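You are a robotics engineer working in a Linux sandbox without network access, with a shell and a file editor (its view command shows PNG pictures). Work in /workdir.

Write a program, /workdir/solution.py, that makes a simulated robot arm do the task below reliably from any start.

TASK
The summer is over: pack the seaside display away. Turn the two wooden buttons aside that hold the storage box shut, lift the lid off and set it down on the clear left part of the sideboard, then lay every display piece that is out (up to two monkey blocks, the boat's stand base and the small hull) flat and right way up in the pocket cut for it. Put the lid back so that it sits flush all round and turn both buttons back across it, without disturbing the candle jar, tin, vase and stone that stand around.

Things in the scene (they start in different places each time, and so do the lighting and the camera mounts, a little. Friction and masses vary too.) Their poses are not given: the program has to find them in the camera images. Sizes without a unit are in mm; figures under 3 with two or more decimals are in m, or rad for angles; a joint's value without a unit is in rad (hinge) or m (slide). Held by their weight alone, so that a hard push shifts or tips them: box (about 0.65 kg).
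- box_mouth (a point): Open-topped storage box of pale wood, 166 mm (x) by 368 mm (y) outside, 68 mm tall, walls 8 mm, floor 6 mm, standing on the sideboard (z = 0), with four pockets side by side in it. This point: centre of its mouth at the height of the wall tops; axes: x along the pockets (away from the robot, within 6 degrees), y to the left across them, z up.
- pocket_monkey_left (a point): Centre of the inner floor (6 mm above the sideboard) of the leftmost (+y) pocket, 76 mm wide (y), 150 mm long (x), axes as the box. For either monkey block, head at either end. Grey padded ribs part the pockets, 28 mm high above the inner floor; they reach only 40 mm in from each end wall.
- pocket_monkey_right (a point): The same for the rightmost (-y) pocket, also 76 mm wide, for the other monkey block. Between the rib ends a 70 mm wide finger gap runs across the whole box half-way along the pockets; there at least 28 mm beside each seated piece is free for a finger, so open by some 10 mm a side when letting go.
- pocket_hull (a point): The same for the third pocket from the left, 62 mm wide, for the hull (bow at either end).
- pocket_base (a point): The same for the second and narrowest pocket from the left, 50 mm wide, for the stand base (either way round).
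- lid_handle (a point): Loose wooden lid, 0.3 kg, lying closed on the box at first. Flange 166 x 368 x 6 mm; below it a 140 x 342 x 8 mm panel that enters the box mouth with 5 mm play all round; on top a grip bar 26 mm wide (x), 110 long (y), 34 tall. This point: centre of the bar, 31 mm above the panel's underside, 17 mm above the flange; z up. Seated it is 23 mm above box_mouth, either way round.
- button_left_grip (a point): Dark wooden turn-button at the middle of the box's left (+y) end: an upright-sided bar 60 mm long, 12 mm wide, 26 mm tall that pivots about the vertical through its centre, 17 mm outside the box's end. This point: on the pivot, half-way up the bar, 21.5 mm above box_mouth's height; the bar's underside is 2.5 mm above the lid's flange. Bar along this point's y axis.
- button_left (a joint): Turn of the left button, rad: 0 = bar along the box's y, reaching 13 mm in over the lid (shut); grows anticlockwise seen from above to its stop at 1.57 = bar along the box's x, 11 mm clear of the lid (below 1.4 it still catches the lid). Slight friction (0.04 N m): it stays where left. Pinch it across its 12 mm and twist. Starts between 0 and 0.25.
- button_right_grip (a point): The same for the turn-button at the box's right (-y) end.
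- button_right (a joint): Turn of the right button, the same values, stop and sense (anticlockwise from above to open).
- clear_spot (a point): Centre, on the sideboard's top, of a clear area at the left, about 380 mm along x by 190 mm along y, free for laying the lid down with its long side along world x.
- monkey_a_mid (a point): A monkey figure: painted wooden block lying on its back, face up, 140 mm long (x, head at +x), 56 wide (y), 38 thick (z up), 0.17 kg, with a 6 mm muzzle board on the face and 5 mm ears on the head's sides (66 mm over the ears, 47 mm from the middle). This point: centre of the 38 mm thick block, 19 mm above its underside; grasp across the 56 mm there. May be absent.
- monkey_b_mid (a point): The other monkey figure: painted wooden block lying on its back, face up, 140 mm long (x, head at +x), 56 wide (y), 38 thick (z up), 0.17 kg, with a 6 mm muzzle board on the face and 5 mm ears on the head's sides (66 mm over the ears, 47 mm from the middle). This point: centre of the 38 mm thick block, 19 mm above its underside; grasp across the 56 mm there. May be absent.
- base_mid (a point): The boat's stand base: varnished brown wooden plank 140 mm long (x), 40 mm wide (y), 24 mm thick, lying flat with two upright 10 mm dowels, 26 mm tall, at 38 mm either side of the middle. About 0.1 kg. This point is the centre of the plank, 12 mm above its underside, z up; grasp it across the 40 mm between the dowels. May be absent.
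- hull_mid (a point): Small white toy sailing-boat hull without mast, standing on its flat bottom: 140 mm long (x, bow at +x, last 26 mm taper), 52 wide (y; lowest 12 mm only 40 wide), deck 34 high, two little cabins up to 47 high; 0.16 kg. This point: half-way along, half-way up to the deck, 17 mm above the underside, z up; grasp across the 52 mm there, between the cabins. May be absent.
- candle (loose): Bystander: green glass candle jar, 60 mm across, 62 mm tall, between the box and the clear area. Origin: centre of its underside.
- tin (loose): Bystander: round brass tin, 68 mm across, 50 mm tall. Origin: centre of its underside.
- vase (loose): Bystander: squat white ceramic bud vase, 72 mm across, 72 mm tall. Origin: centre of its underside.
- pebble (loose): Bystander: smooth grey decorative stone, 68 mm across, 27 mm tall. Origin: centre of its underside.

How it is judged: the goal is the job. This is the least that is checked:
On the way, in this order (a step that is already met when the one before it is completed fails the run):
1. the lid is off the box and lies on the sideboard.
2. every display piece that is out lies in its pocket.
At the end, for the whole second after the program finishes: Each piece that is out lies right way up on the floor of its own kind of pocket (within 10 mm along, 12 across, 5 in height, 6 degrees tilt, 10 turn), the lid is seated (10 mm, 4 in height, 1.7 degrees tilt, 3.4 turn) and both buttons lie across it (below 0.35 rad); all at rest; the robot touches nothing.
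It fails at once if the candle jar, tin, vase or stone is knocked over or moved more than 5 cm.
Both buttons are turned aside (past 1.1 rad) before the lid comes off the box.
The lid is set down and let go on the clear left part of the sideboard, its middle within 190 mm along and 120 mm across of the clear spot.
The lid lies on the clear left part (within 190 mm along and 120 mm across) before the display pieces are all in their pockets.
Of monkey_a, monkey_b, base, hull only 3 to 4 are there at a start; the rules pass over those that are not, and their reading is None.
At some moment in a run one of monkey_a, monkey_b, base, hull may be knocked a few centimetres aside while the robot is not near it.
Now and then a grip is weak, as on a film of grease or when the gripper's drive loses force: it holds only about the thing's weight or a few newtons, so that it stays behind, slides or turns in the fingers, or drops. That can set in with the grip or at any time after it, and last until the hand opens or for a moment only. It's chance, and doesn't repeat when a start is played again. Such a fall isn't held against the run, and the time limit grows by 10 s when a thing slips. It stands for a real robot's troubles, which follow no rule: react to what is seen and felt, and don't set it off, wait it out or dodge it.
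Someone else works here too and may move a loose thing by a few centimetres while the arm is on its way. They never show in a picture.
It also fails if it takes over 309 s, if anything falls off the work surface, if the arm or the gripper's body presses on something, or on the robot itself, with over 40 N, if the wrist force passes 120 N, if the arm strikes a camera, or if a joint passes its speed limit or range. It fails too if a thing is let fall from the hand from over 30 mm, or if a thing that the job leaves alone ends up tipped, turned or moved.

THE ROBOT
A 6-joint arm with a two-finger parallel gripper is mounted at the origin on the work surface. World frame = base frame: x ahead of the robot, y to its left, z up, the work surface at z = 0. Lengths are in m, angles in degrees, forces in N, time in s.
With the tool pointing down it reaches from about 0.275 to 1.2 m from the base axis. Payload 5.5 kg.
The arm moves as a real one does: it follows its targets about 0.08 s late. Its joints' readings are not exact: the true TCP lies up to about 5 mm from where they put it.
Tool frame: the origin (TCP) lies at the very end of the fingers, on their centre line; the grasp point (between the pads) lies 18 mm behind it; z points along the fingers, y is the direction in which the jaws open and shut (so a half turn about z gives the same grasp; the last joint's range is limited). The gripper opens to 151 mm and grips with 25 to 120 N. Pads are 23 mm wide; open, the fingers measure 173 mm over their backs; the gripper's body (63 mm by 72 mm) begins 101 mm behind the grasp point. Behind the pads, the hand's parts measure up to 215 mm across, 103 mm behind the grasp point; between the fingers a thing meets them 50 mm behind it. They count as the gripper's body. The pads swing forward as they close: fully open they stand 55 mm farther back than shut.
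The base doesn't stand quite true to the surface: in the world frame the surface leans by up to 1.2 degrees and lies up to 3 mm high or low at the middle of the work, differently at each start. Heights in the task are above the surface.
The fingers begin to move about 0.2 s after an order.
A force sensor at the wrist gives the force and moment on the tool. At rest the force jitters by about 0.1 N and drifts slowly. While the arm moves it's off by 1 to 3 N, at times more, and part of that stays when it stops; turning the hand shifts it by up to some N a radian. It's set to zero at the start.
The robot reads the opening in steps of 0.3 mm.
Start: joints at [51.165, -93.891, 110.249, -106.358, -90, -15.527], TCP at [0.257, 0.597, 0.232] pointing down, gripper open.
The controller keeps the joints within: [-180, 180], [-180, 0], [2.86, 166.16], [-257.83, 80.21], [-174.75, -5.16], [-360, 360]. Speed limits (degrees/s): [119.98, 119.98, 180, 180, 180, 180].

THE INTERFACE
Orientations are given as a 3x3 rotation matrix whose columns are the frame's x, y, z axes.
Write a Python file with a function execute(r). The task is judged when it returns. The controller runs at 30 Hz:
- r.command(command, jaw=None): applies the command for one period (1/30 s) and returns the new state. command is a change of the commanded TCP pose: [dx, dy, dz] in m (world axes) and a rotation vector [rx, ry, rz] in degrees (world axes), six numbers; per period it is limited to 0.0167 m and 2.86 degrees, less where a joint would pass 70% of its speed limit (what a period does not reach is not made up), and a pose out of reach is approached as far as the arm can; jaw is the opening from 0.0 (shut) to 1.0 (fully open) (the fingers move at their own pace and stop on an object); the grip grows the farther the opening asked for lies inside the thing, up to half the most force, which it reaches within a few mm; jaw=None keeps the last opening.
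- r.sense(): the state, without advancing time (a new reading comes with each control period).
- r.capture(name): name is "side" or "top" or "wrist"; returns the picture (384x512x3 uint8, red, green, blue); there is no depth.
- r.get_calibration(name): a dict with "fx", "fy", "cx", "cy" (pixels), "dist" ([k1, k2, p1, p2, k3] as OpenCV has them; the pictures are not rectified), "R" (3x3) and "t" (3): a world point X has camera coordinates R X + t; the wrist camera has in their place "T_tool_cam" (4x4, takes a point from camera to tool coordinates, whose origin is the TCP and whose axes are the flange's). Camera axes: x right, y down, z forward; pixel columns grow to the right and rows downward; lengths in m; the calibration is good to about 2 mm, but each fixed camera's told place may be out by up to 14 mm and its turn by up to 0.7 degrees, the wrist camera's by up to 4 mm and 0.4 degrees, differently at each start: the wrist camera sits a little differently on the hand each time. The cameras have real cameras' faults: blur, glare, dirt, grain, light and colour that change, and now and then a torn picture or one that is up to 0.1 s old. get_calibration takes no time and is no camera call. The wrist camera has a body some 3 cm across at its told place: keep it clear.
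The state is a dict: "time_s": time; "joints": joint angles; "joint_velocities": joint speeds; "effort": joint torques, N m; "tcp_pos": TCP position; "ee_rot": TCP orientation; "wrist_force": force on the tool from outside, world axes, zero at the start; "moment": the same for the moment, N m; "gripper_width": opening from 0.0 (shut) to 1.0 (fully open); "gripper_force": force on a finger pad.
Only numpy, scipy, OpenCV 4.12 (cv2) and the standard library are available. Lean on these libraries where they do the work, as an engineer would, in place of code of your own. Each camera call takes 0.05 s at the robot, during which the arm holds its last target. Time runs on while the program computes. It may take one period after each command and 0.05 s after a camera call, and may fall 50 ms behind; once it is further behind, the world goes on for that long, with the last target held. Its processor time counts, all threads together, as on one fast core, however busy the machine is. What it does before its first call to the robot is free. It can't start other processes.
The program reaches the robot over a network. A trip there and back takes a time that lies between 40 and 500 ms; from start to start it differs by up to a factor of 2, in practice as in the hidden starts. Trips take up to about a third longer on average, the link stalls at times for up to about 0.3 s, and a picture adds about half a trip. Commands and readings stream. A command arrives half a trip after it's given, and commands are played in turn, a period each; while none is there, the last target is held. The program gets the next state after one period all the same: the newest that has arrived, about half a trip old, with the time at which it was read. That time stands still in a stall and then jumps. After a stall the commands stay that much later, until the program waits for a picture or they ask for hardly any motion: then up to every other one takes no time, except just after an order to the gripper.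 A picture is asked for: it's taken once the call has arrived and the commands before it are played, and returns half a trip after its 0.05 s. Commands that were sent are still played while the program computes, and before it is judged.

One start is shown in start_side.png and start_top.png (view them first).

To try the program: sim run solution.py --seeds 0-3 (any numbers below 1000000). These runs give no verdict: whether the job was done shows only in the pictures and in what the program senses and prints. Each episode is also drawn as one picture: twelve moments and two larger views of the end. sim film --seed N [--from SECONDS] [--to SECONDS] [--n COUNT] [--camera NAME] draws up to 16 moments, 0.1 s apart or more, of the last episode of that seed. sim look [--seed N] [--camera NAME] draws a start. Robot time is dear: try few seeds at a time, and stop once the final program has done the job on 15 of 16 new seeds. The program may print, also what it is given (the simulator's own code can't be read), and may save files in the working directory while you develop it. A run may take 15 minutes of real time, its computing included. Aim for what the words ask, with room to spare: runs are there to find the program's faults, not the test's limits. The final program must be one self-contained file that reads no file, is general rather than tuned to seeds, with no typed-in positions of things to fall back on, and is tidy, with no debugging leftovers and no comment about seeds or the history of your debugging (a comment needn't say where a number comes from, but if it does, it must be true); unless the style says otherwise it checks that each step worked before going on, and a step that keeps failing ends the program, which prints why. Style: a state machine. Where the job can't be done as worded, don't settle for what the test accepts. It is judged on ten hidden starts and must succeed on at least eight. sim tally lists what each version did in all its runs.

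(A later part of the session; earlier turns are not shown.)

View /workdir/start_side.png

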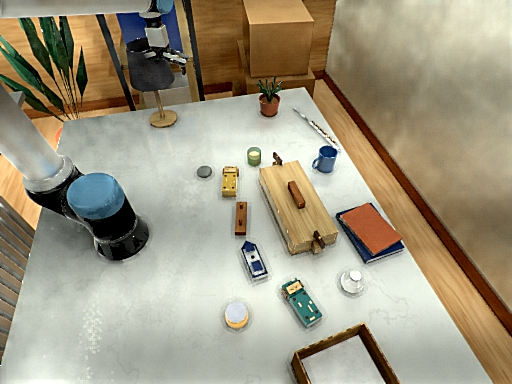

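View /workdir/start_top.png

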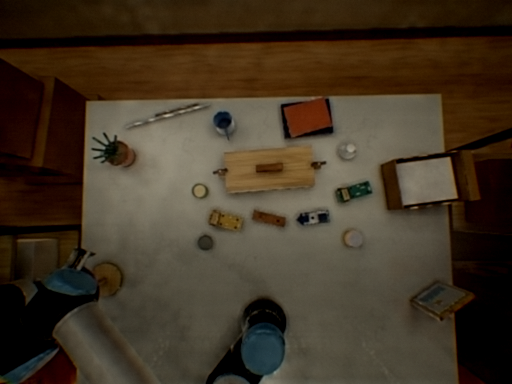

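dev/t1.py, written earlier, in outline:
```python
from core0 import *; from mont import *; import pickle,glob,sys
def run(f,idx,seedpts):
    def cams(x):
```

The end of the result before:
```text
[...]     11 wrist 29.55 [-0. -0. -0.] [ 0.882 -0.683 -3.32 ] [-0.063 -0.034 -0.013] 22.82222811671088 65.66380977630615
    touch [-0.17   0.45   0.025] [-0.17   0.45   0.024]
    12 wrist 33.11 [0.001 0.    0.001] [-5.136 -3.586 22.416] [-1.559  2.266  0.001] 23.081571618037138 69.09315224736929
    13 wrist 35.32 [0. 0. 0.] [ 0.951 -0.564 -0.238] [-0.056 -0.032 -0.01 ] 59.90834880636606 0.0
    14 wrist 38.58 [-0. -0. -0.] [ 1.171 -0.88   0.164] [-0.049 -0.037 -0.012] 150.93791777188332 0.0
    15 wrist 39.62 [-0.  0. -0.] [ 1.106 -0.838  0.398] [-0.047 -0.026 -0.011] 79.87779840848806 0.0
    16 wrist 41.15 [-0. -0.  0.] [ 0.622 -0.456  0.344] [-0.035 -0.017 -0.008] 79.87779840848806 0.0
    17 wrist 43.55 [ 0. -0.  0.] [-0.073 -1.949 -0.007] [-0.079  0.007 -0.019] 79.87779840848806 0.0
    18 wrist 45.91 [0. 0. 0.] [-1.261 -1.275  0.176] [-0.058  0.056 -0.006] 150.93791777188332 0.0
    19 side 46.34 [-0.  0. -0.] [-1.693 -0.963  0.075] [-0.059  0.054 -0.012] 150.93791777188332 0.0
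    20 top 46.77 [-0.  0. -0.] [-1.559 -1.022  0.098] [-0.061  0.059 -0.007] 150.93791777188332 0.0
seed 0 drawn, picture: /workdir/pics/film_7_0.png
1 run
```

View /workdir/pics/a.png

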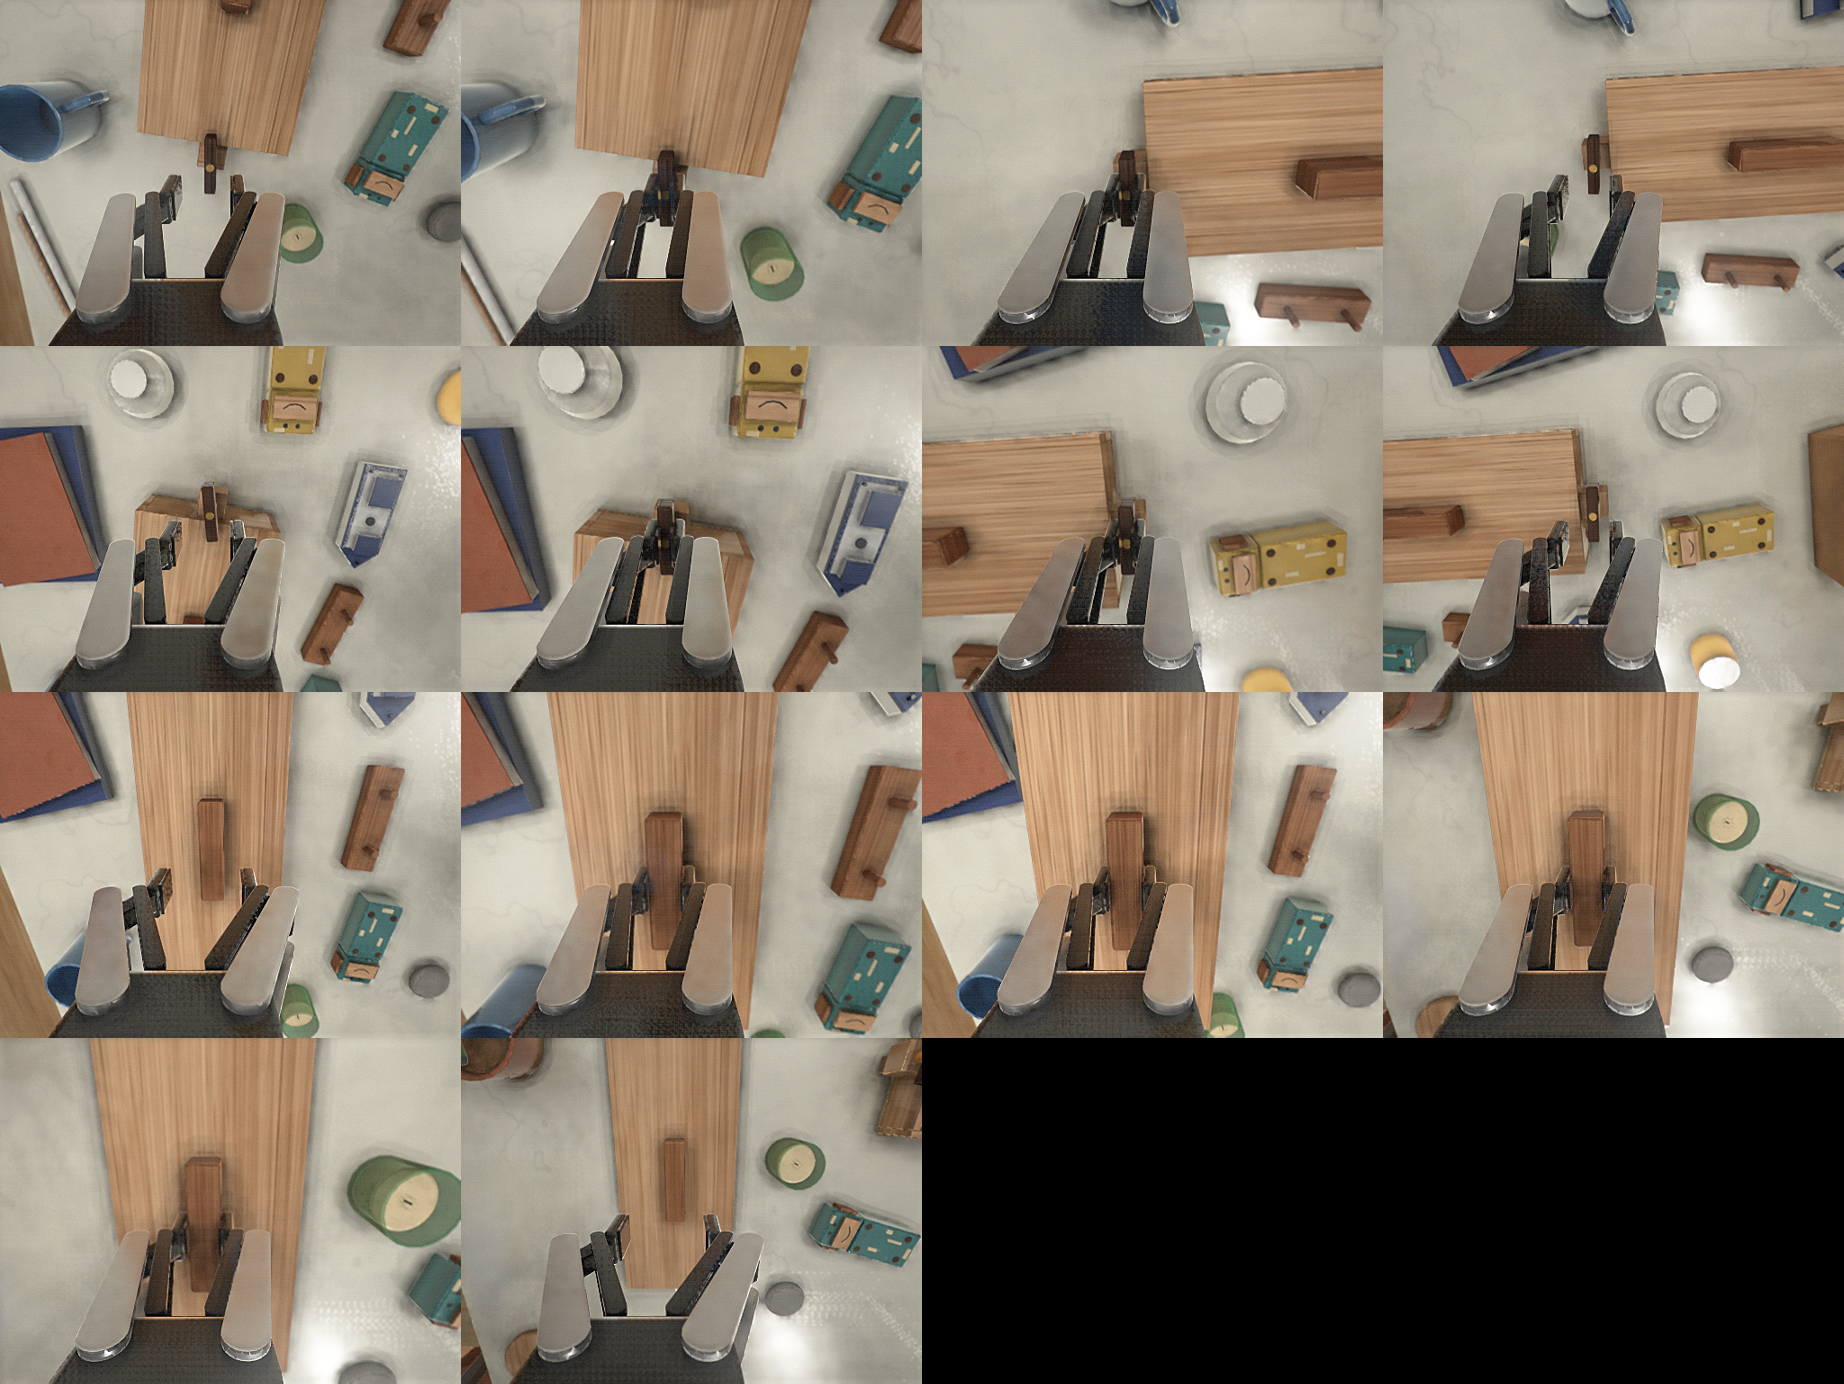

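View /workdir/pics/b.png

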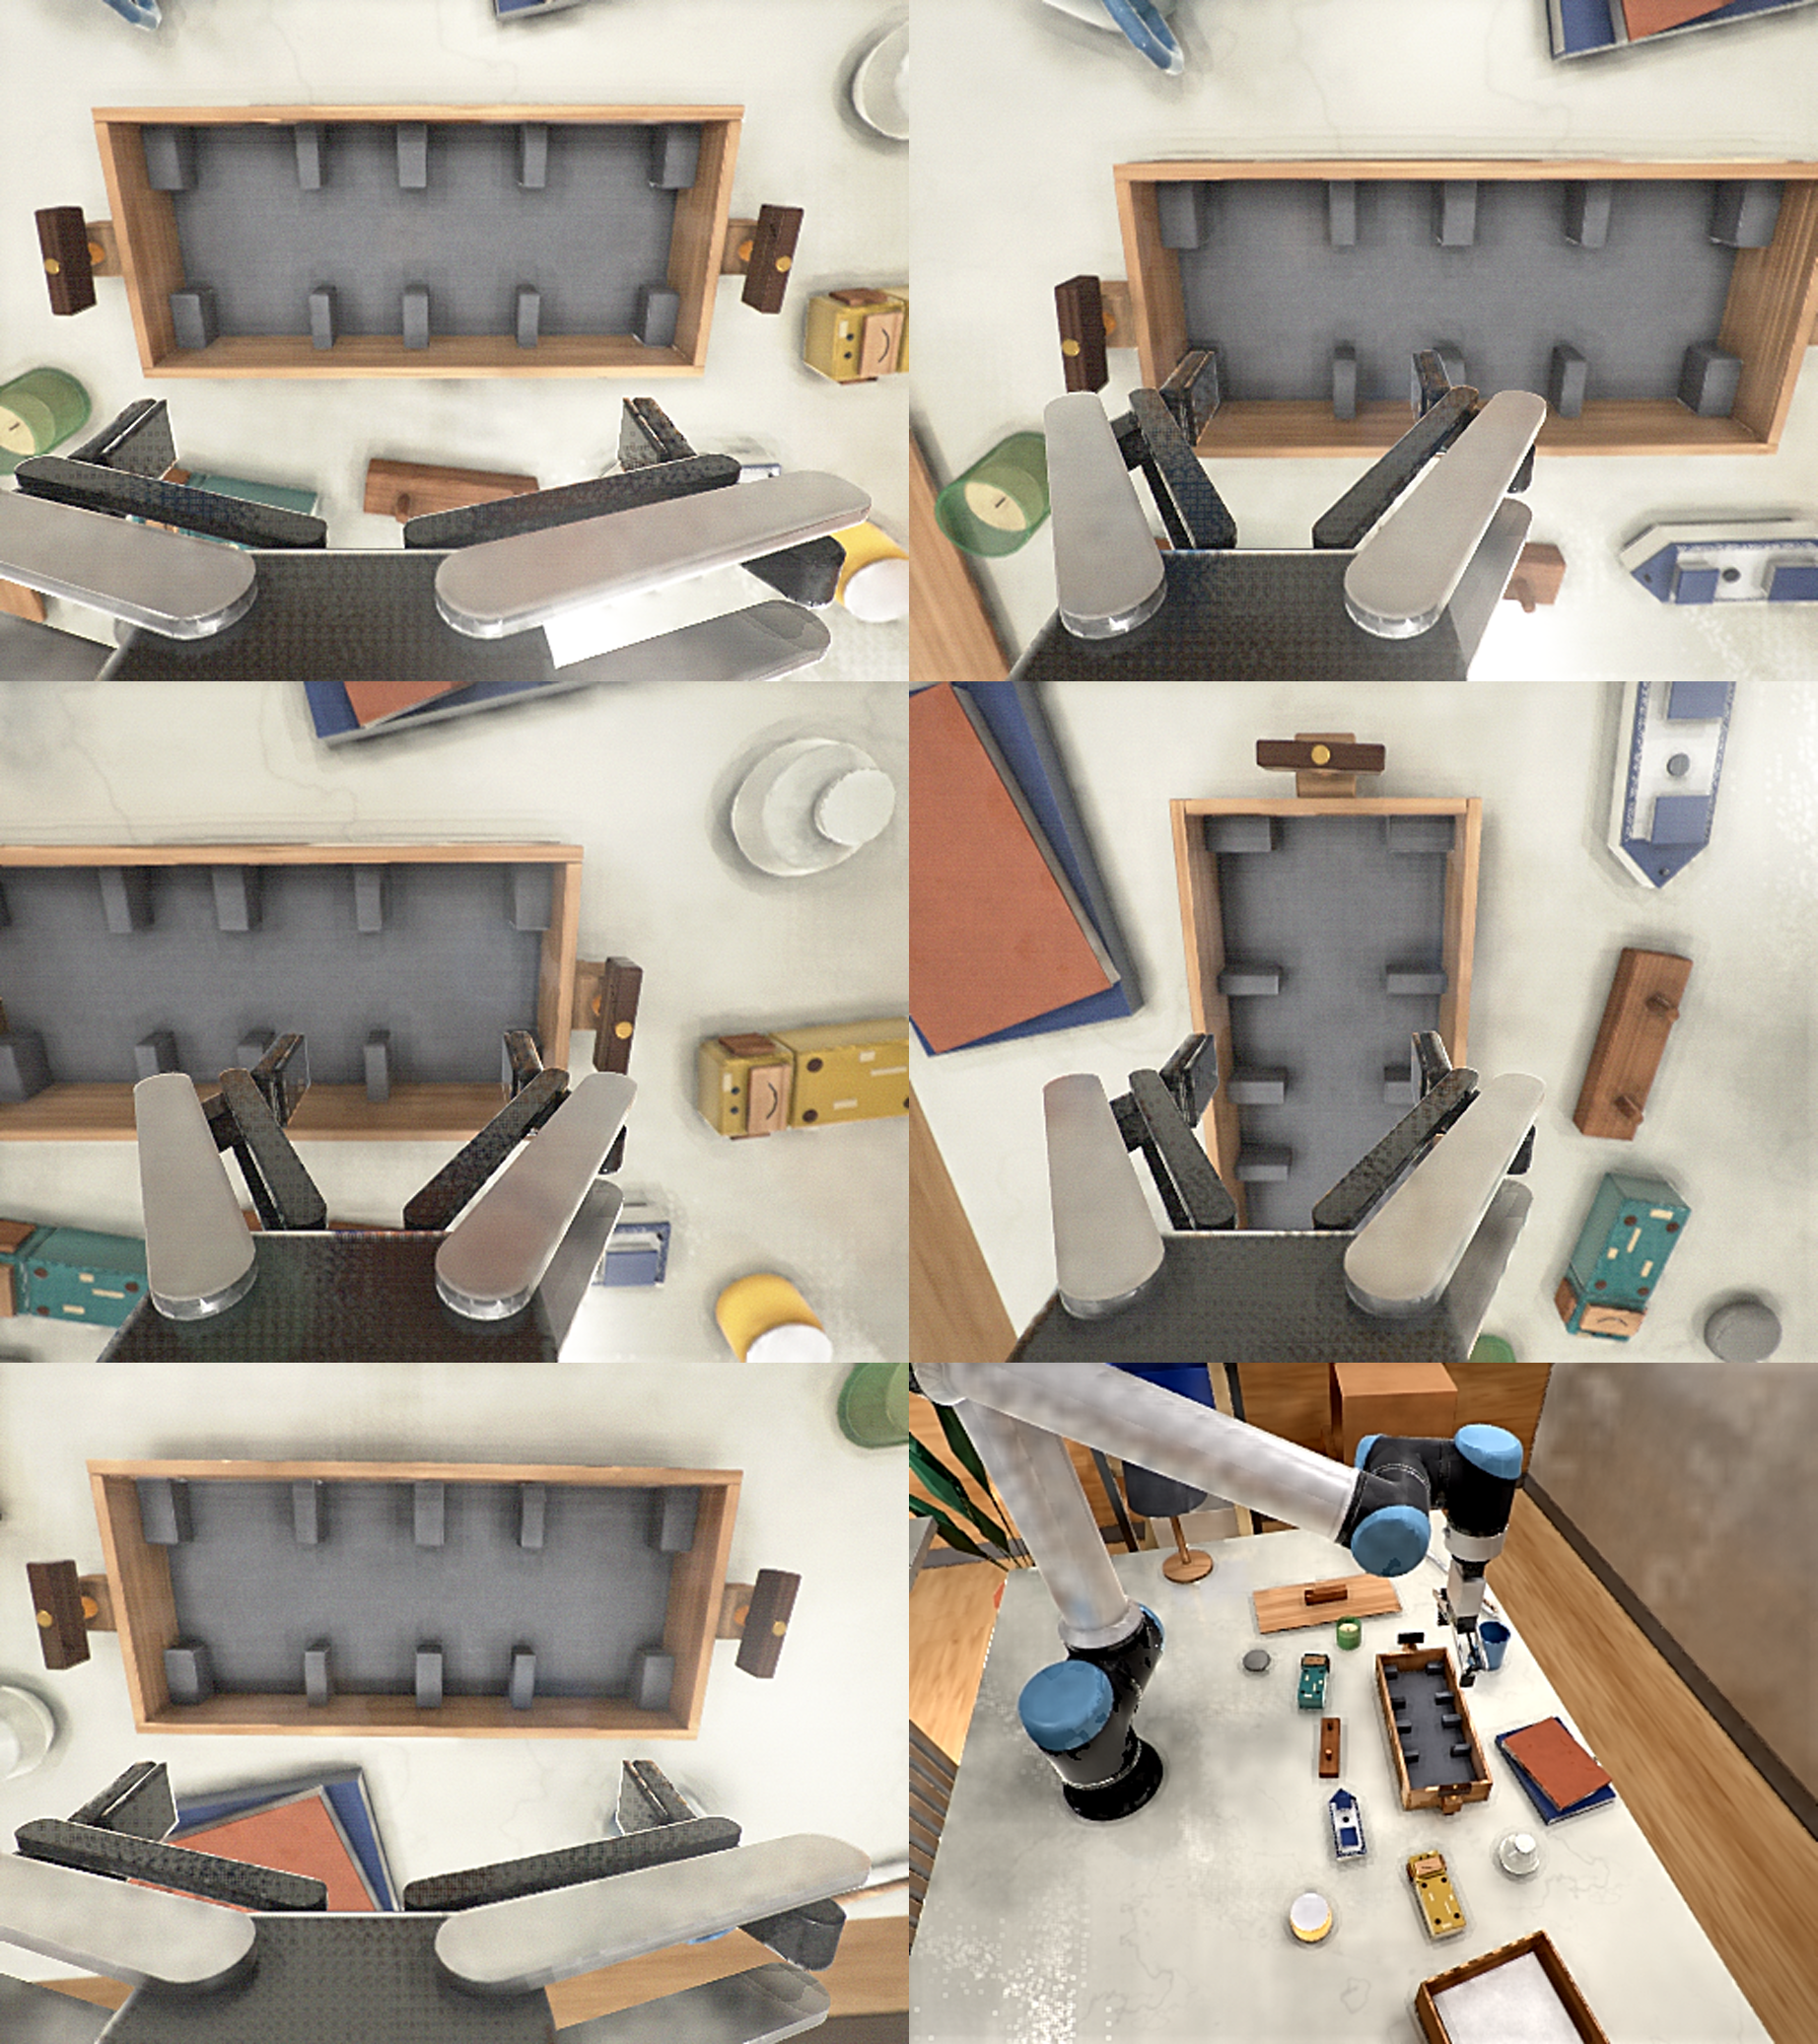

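```bash
cd /workdir/dev; cat > t2.py <<'E'
from t1 import *
V,T,M=run('../data/p1.pkl',[3,4,5,12,13,14,15],0)
def mk(f,i):
    c,s,l=pickle.load(open(f,'rb')); v=View(s[i][1],c['wrist'],s[i][2]); v.mount=M
    v.tool[:3,:3]=twist([0,0,0,np.radians(.1),np.radians(-.13),0])[:3,:3]@v.tool[:3,:3]; return v
def fit(vs,m,T,sig,sgs=(6,4,3,2,1.5,1,1)):
    x=np.zeros(6); sig=np.array(sig)
    for sg in sgs:
        ms=[match(v,m,T@twist(x),sg) for v in vs]
        x=least_squares(lambda x:np.concatenate([((v.project(apply(T@twist(x),m.P[i]))-q)*n).sum(1)*np.sqrt(w*m.w[i]) for v,(i,q,n,w,_) in zip(vs,ms)]+[x/sig]),x,x_scale=sig,method='lm').x
    print('fit',x[:3]*1e3,np.degrees(x[3:])); return T@twist(x)
def ortho(v,T,z,X,Y,k):
    g=np.mgrid[Y:-Y:-1/k,-X:X:1/k]; P=np.c_[g[1].ravel(),g[0].ravel(),np.full(g[0].size,z)]*MM
    o=cv2.remap(v.rgb,v.project(apply(T,P)).reshape(*g[0].shape,2).astype(np.float32),None,cv2.INTER_CUBIC)
    o=(np.clip(o/1.15,0,1)**1.4*255).astype(np.uint8)
    for x in range(-X//10*10+10,X,10):
        for y in range(-Y//10*10+10,Y,10): cv2.circle(o,(int((x+X)*k),int((Y-y)*k)),2 if x and y else 3,(255,0,0) if x and y else (0,255,0),-1)
    return o
box=Model(); box.rect(-83,83,-184,184,68); box.rect(-75,75,-176,176,68)
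for y in (-201,201): box.disc(0,y,4.5,103,2,-1)
B=T@pose(z=-.06)
vs=[mk('../data/p3.pkl',i) for i in (14,15,16,18)]
Bx=fit(vs,box,B,[.01]*3+[.01]*3)
mont([ortho(vs[k],Bx@pose(yaw=-np.pi/2),z,240,90,4) for k,z in((0,34),(3,34))]+[ortho(vs[0],Bx@pose(yaw=-np.pi/2),102.5,240,40,4)],'../pics/a.png',1)
def back(v,uv,z):
    C=inv(B)@v.cam(); d=C[:3,:3]@inv(v.K)@np.r_[uv,1]; return C[:3,3]+d*(z-C[2,3])/d[2]
ims=[]
for kind,i,head,tail,z,w in (('m',8,(170,148),(303,182),38,28),('m',11,(177,158),(313,156),38,28),('h',10,(168,173),(304,178),34,26),('b',9,(158,156),(289,184),24,20)):
    v=mk('../data/p1.pkl',i); v.free[:215]=1; a,b=back(v,head,z*MM),back(v,tail,z*MM); c=(a+b)/2
    P=B@pose(c[0],c[1],0,np.arctan2(*(a-b)[1::-1])); m=Model()
    if kind=='h': m.loop([(-70,-26),(44,-26),(70,0),(44,26),(-70,26)],z)
    else: m.rect(-70,70,-w,w,z)
    P=fit([v],m,P,[.01,.01,.003,1e-4,1e-4,.1],(3,2,1.5,1,1))
    ims+=[ortho(v,P,z,80,40,6),ortho(v,P,{'m':44,'h':47,'b':50}[kind],80,40,6)]
mont(ims,'../pics/b.png',2)
E
python3 t2.py
```

View /workdir/pics/a.png

View /workdir/pics/b.png

```text
../data/p1.pkl [649.05 -41.79  58.96] [ 0.63  0.3  -5.8 ] cam [-2.   -1.14 -0.42] [ 0.17  0.17  0.58  0.1  -0.13]
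   376 0.67 rms 0.30 [ 0.   -0.02 -0.28] [-0.06 -0.05  0.01]
   373 0.63 rms 0.32 [ 0.03  0.14 -0.14] [-0.03 -0.04  0.01]
   277 0.60 rms 0.35 [-0.08  0.13  0.06] [-0.04  0.13 -0.  ]
   13 0.31 rms 1.07 [ 0.12  1.75 -1.71] [-0.01  0.06 -0.09]
   192 0.70 rms 0.34 [-0.08 -0.19 -0.11] [-0.3   0.02 -0.04]
   132 0.70 rms 0.39 [-0.01 -0.47  0.79] [-0.26 -0.07  0.01]
   189 0.68 rms 0.36 [0.05 0.22 0.03] [-0.15  0.15 -0.1 ]
fit [-0.92 -0.92  0.24] [-0.18 -0.08 -0.42]
fit [-0.17  3.77 -7.05] [-0.   -0.   -1.74]
fit [ 0.33  2.77 -5.59] [-0.    0.    1.05]
fit [-0.07  0.64  0.64] [ 0.    0.   -1.34]
fit [ 2.46 -2.47 -2.61] [-0.   -0.    0.52]
```

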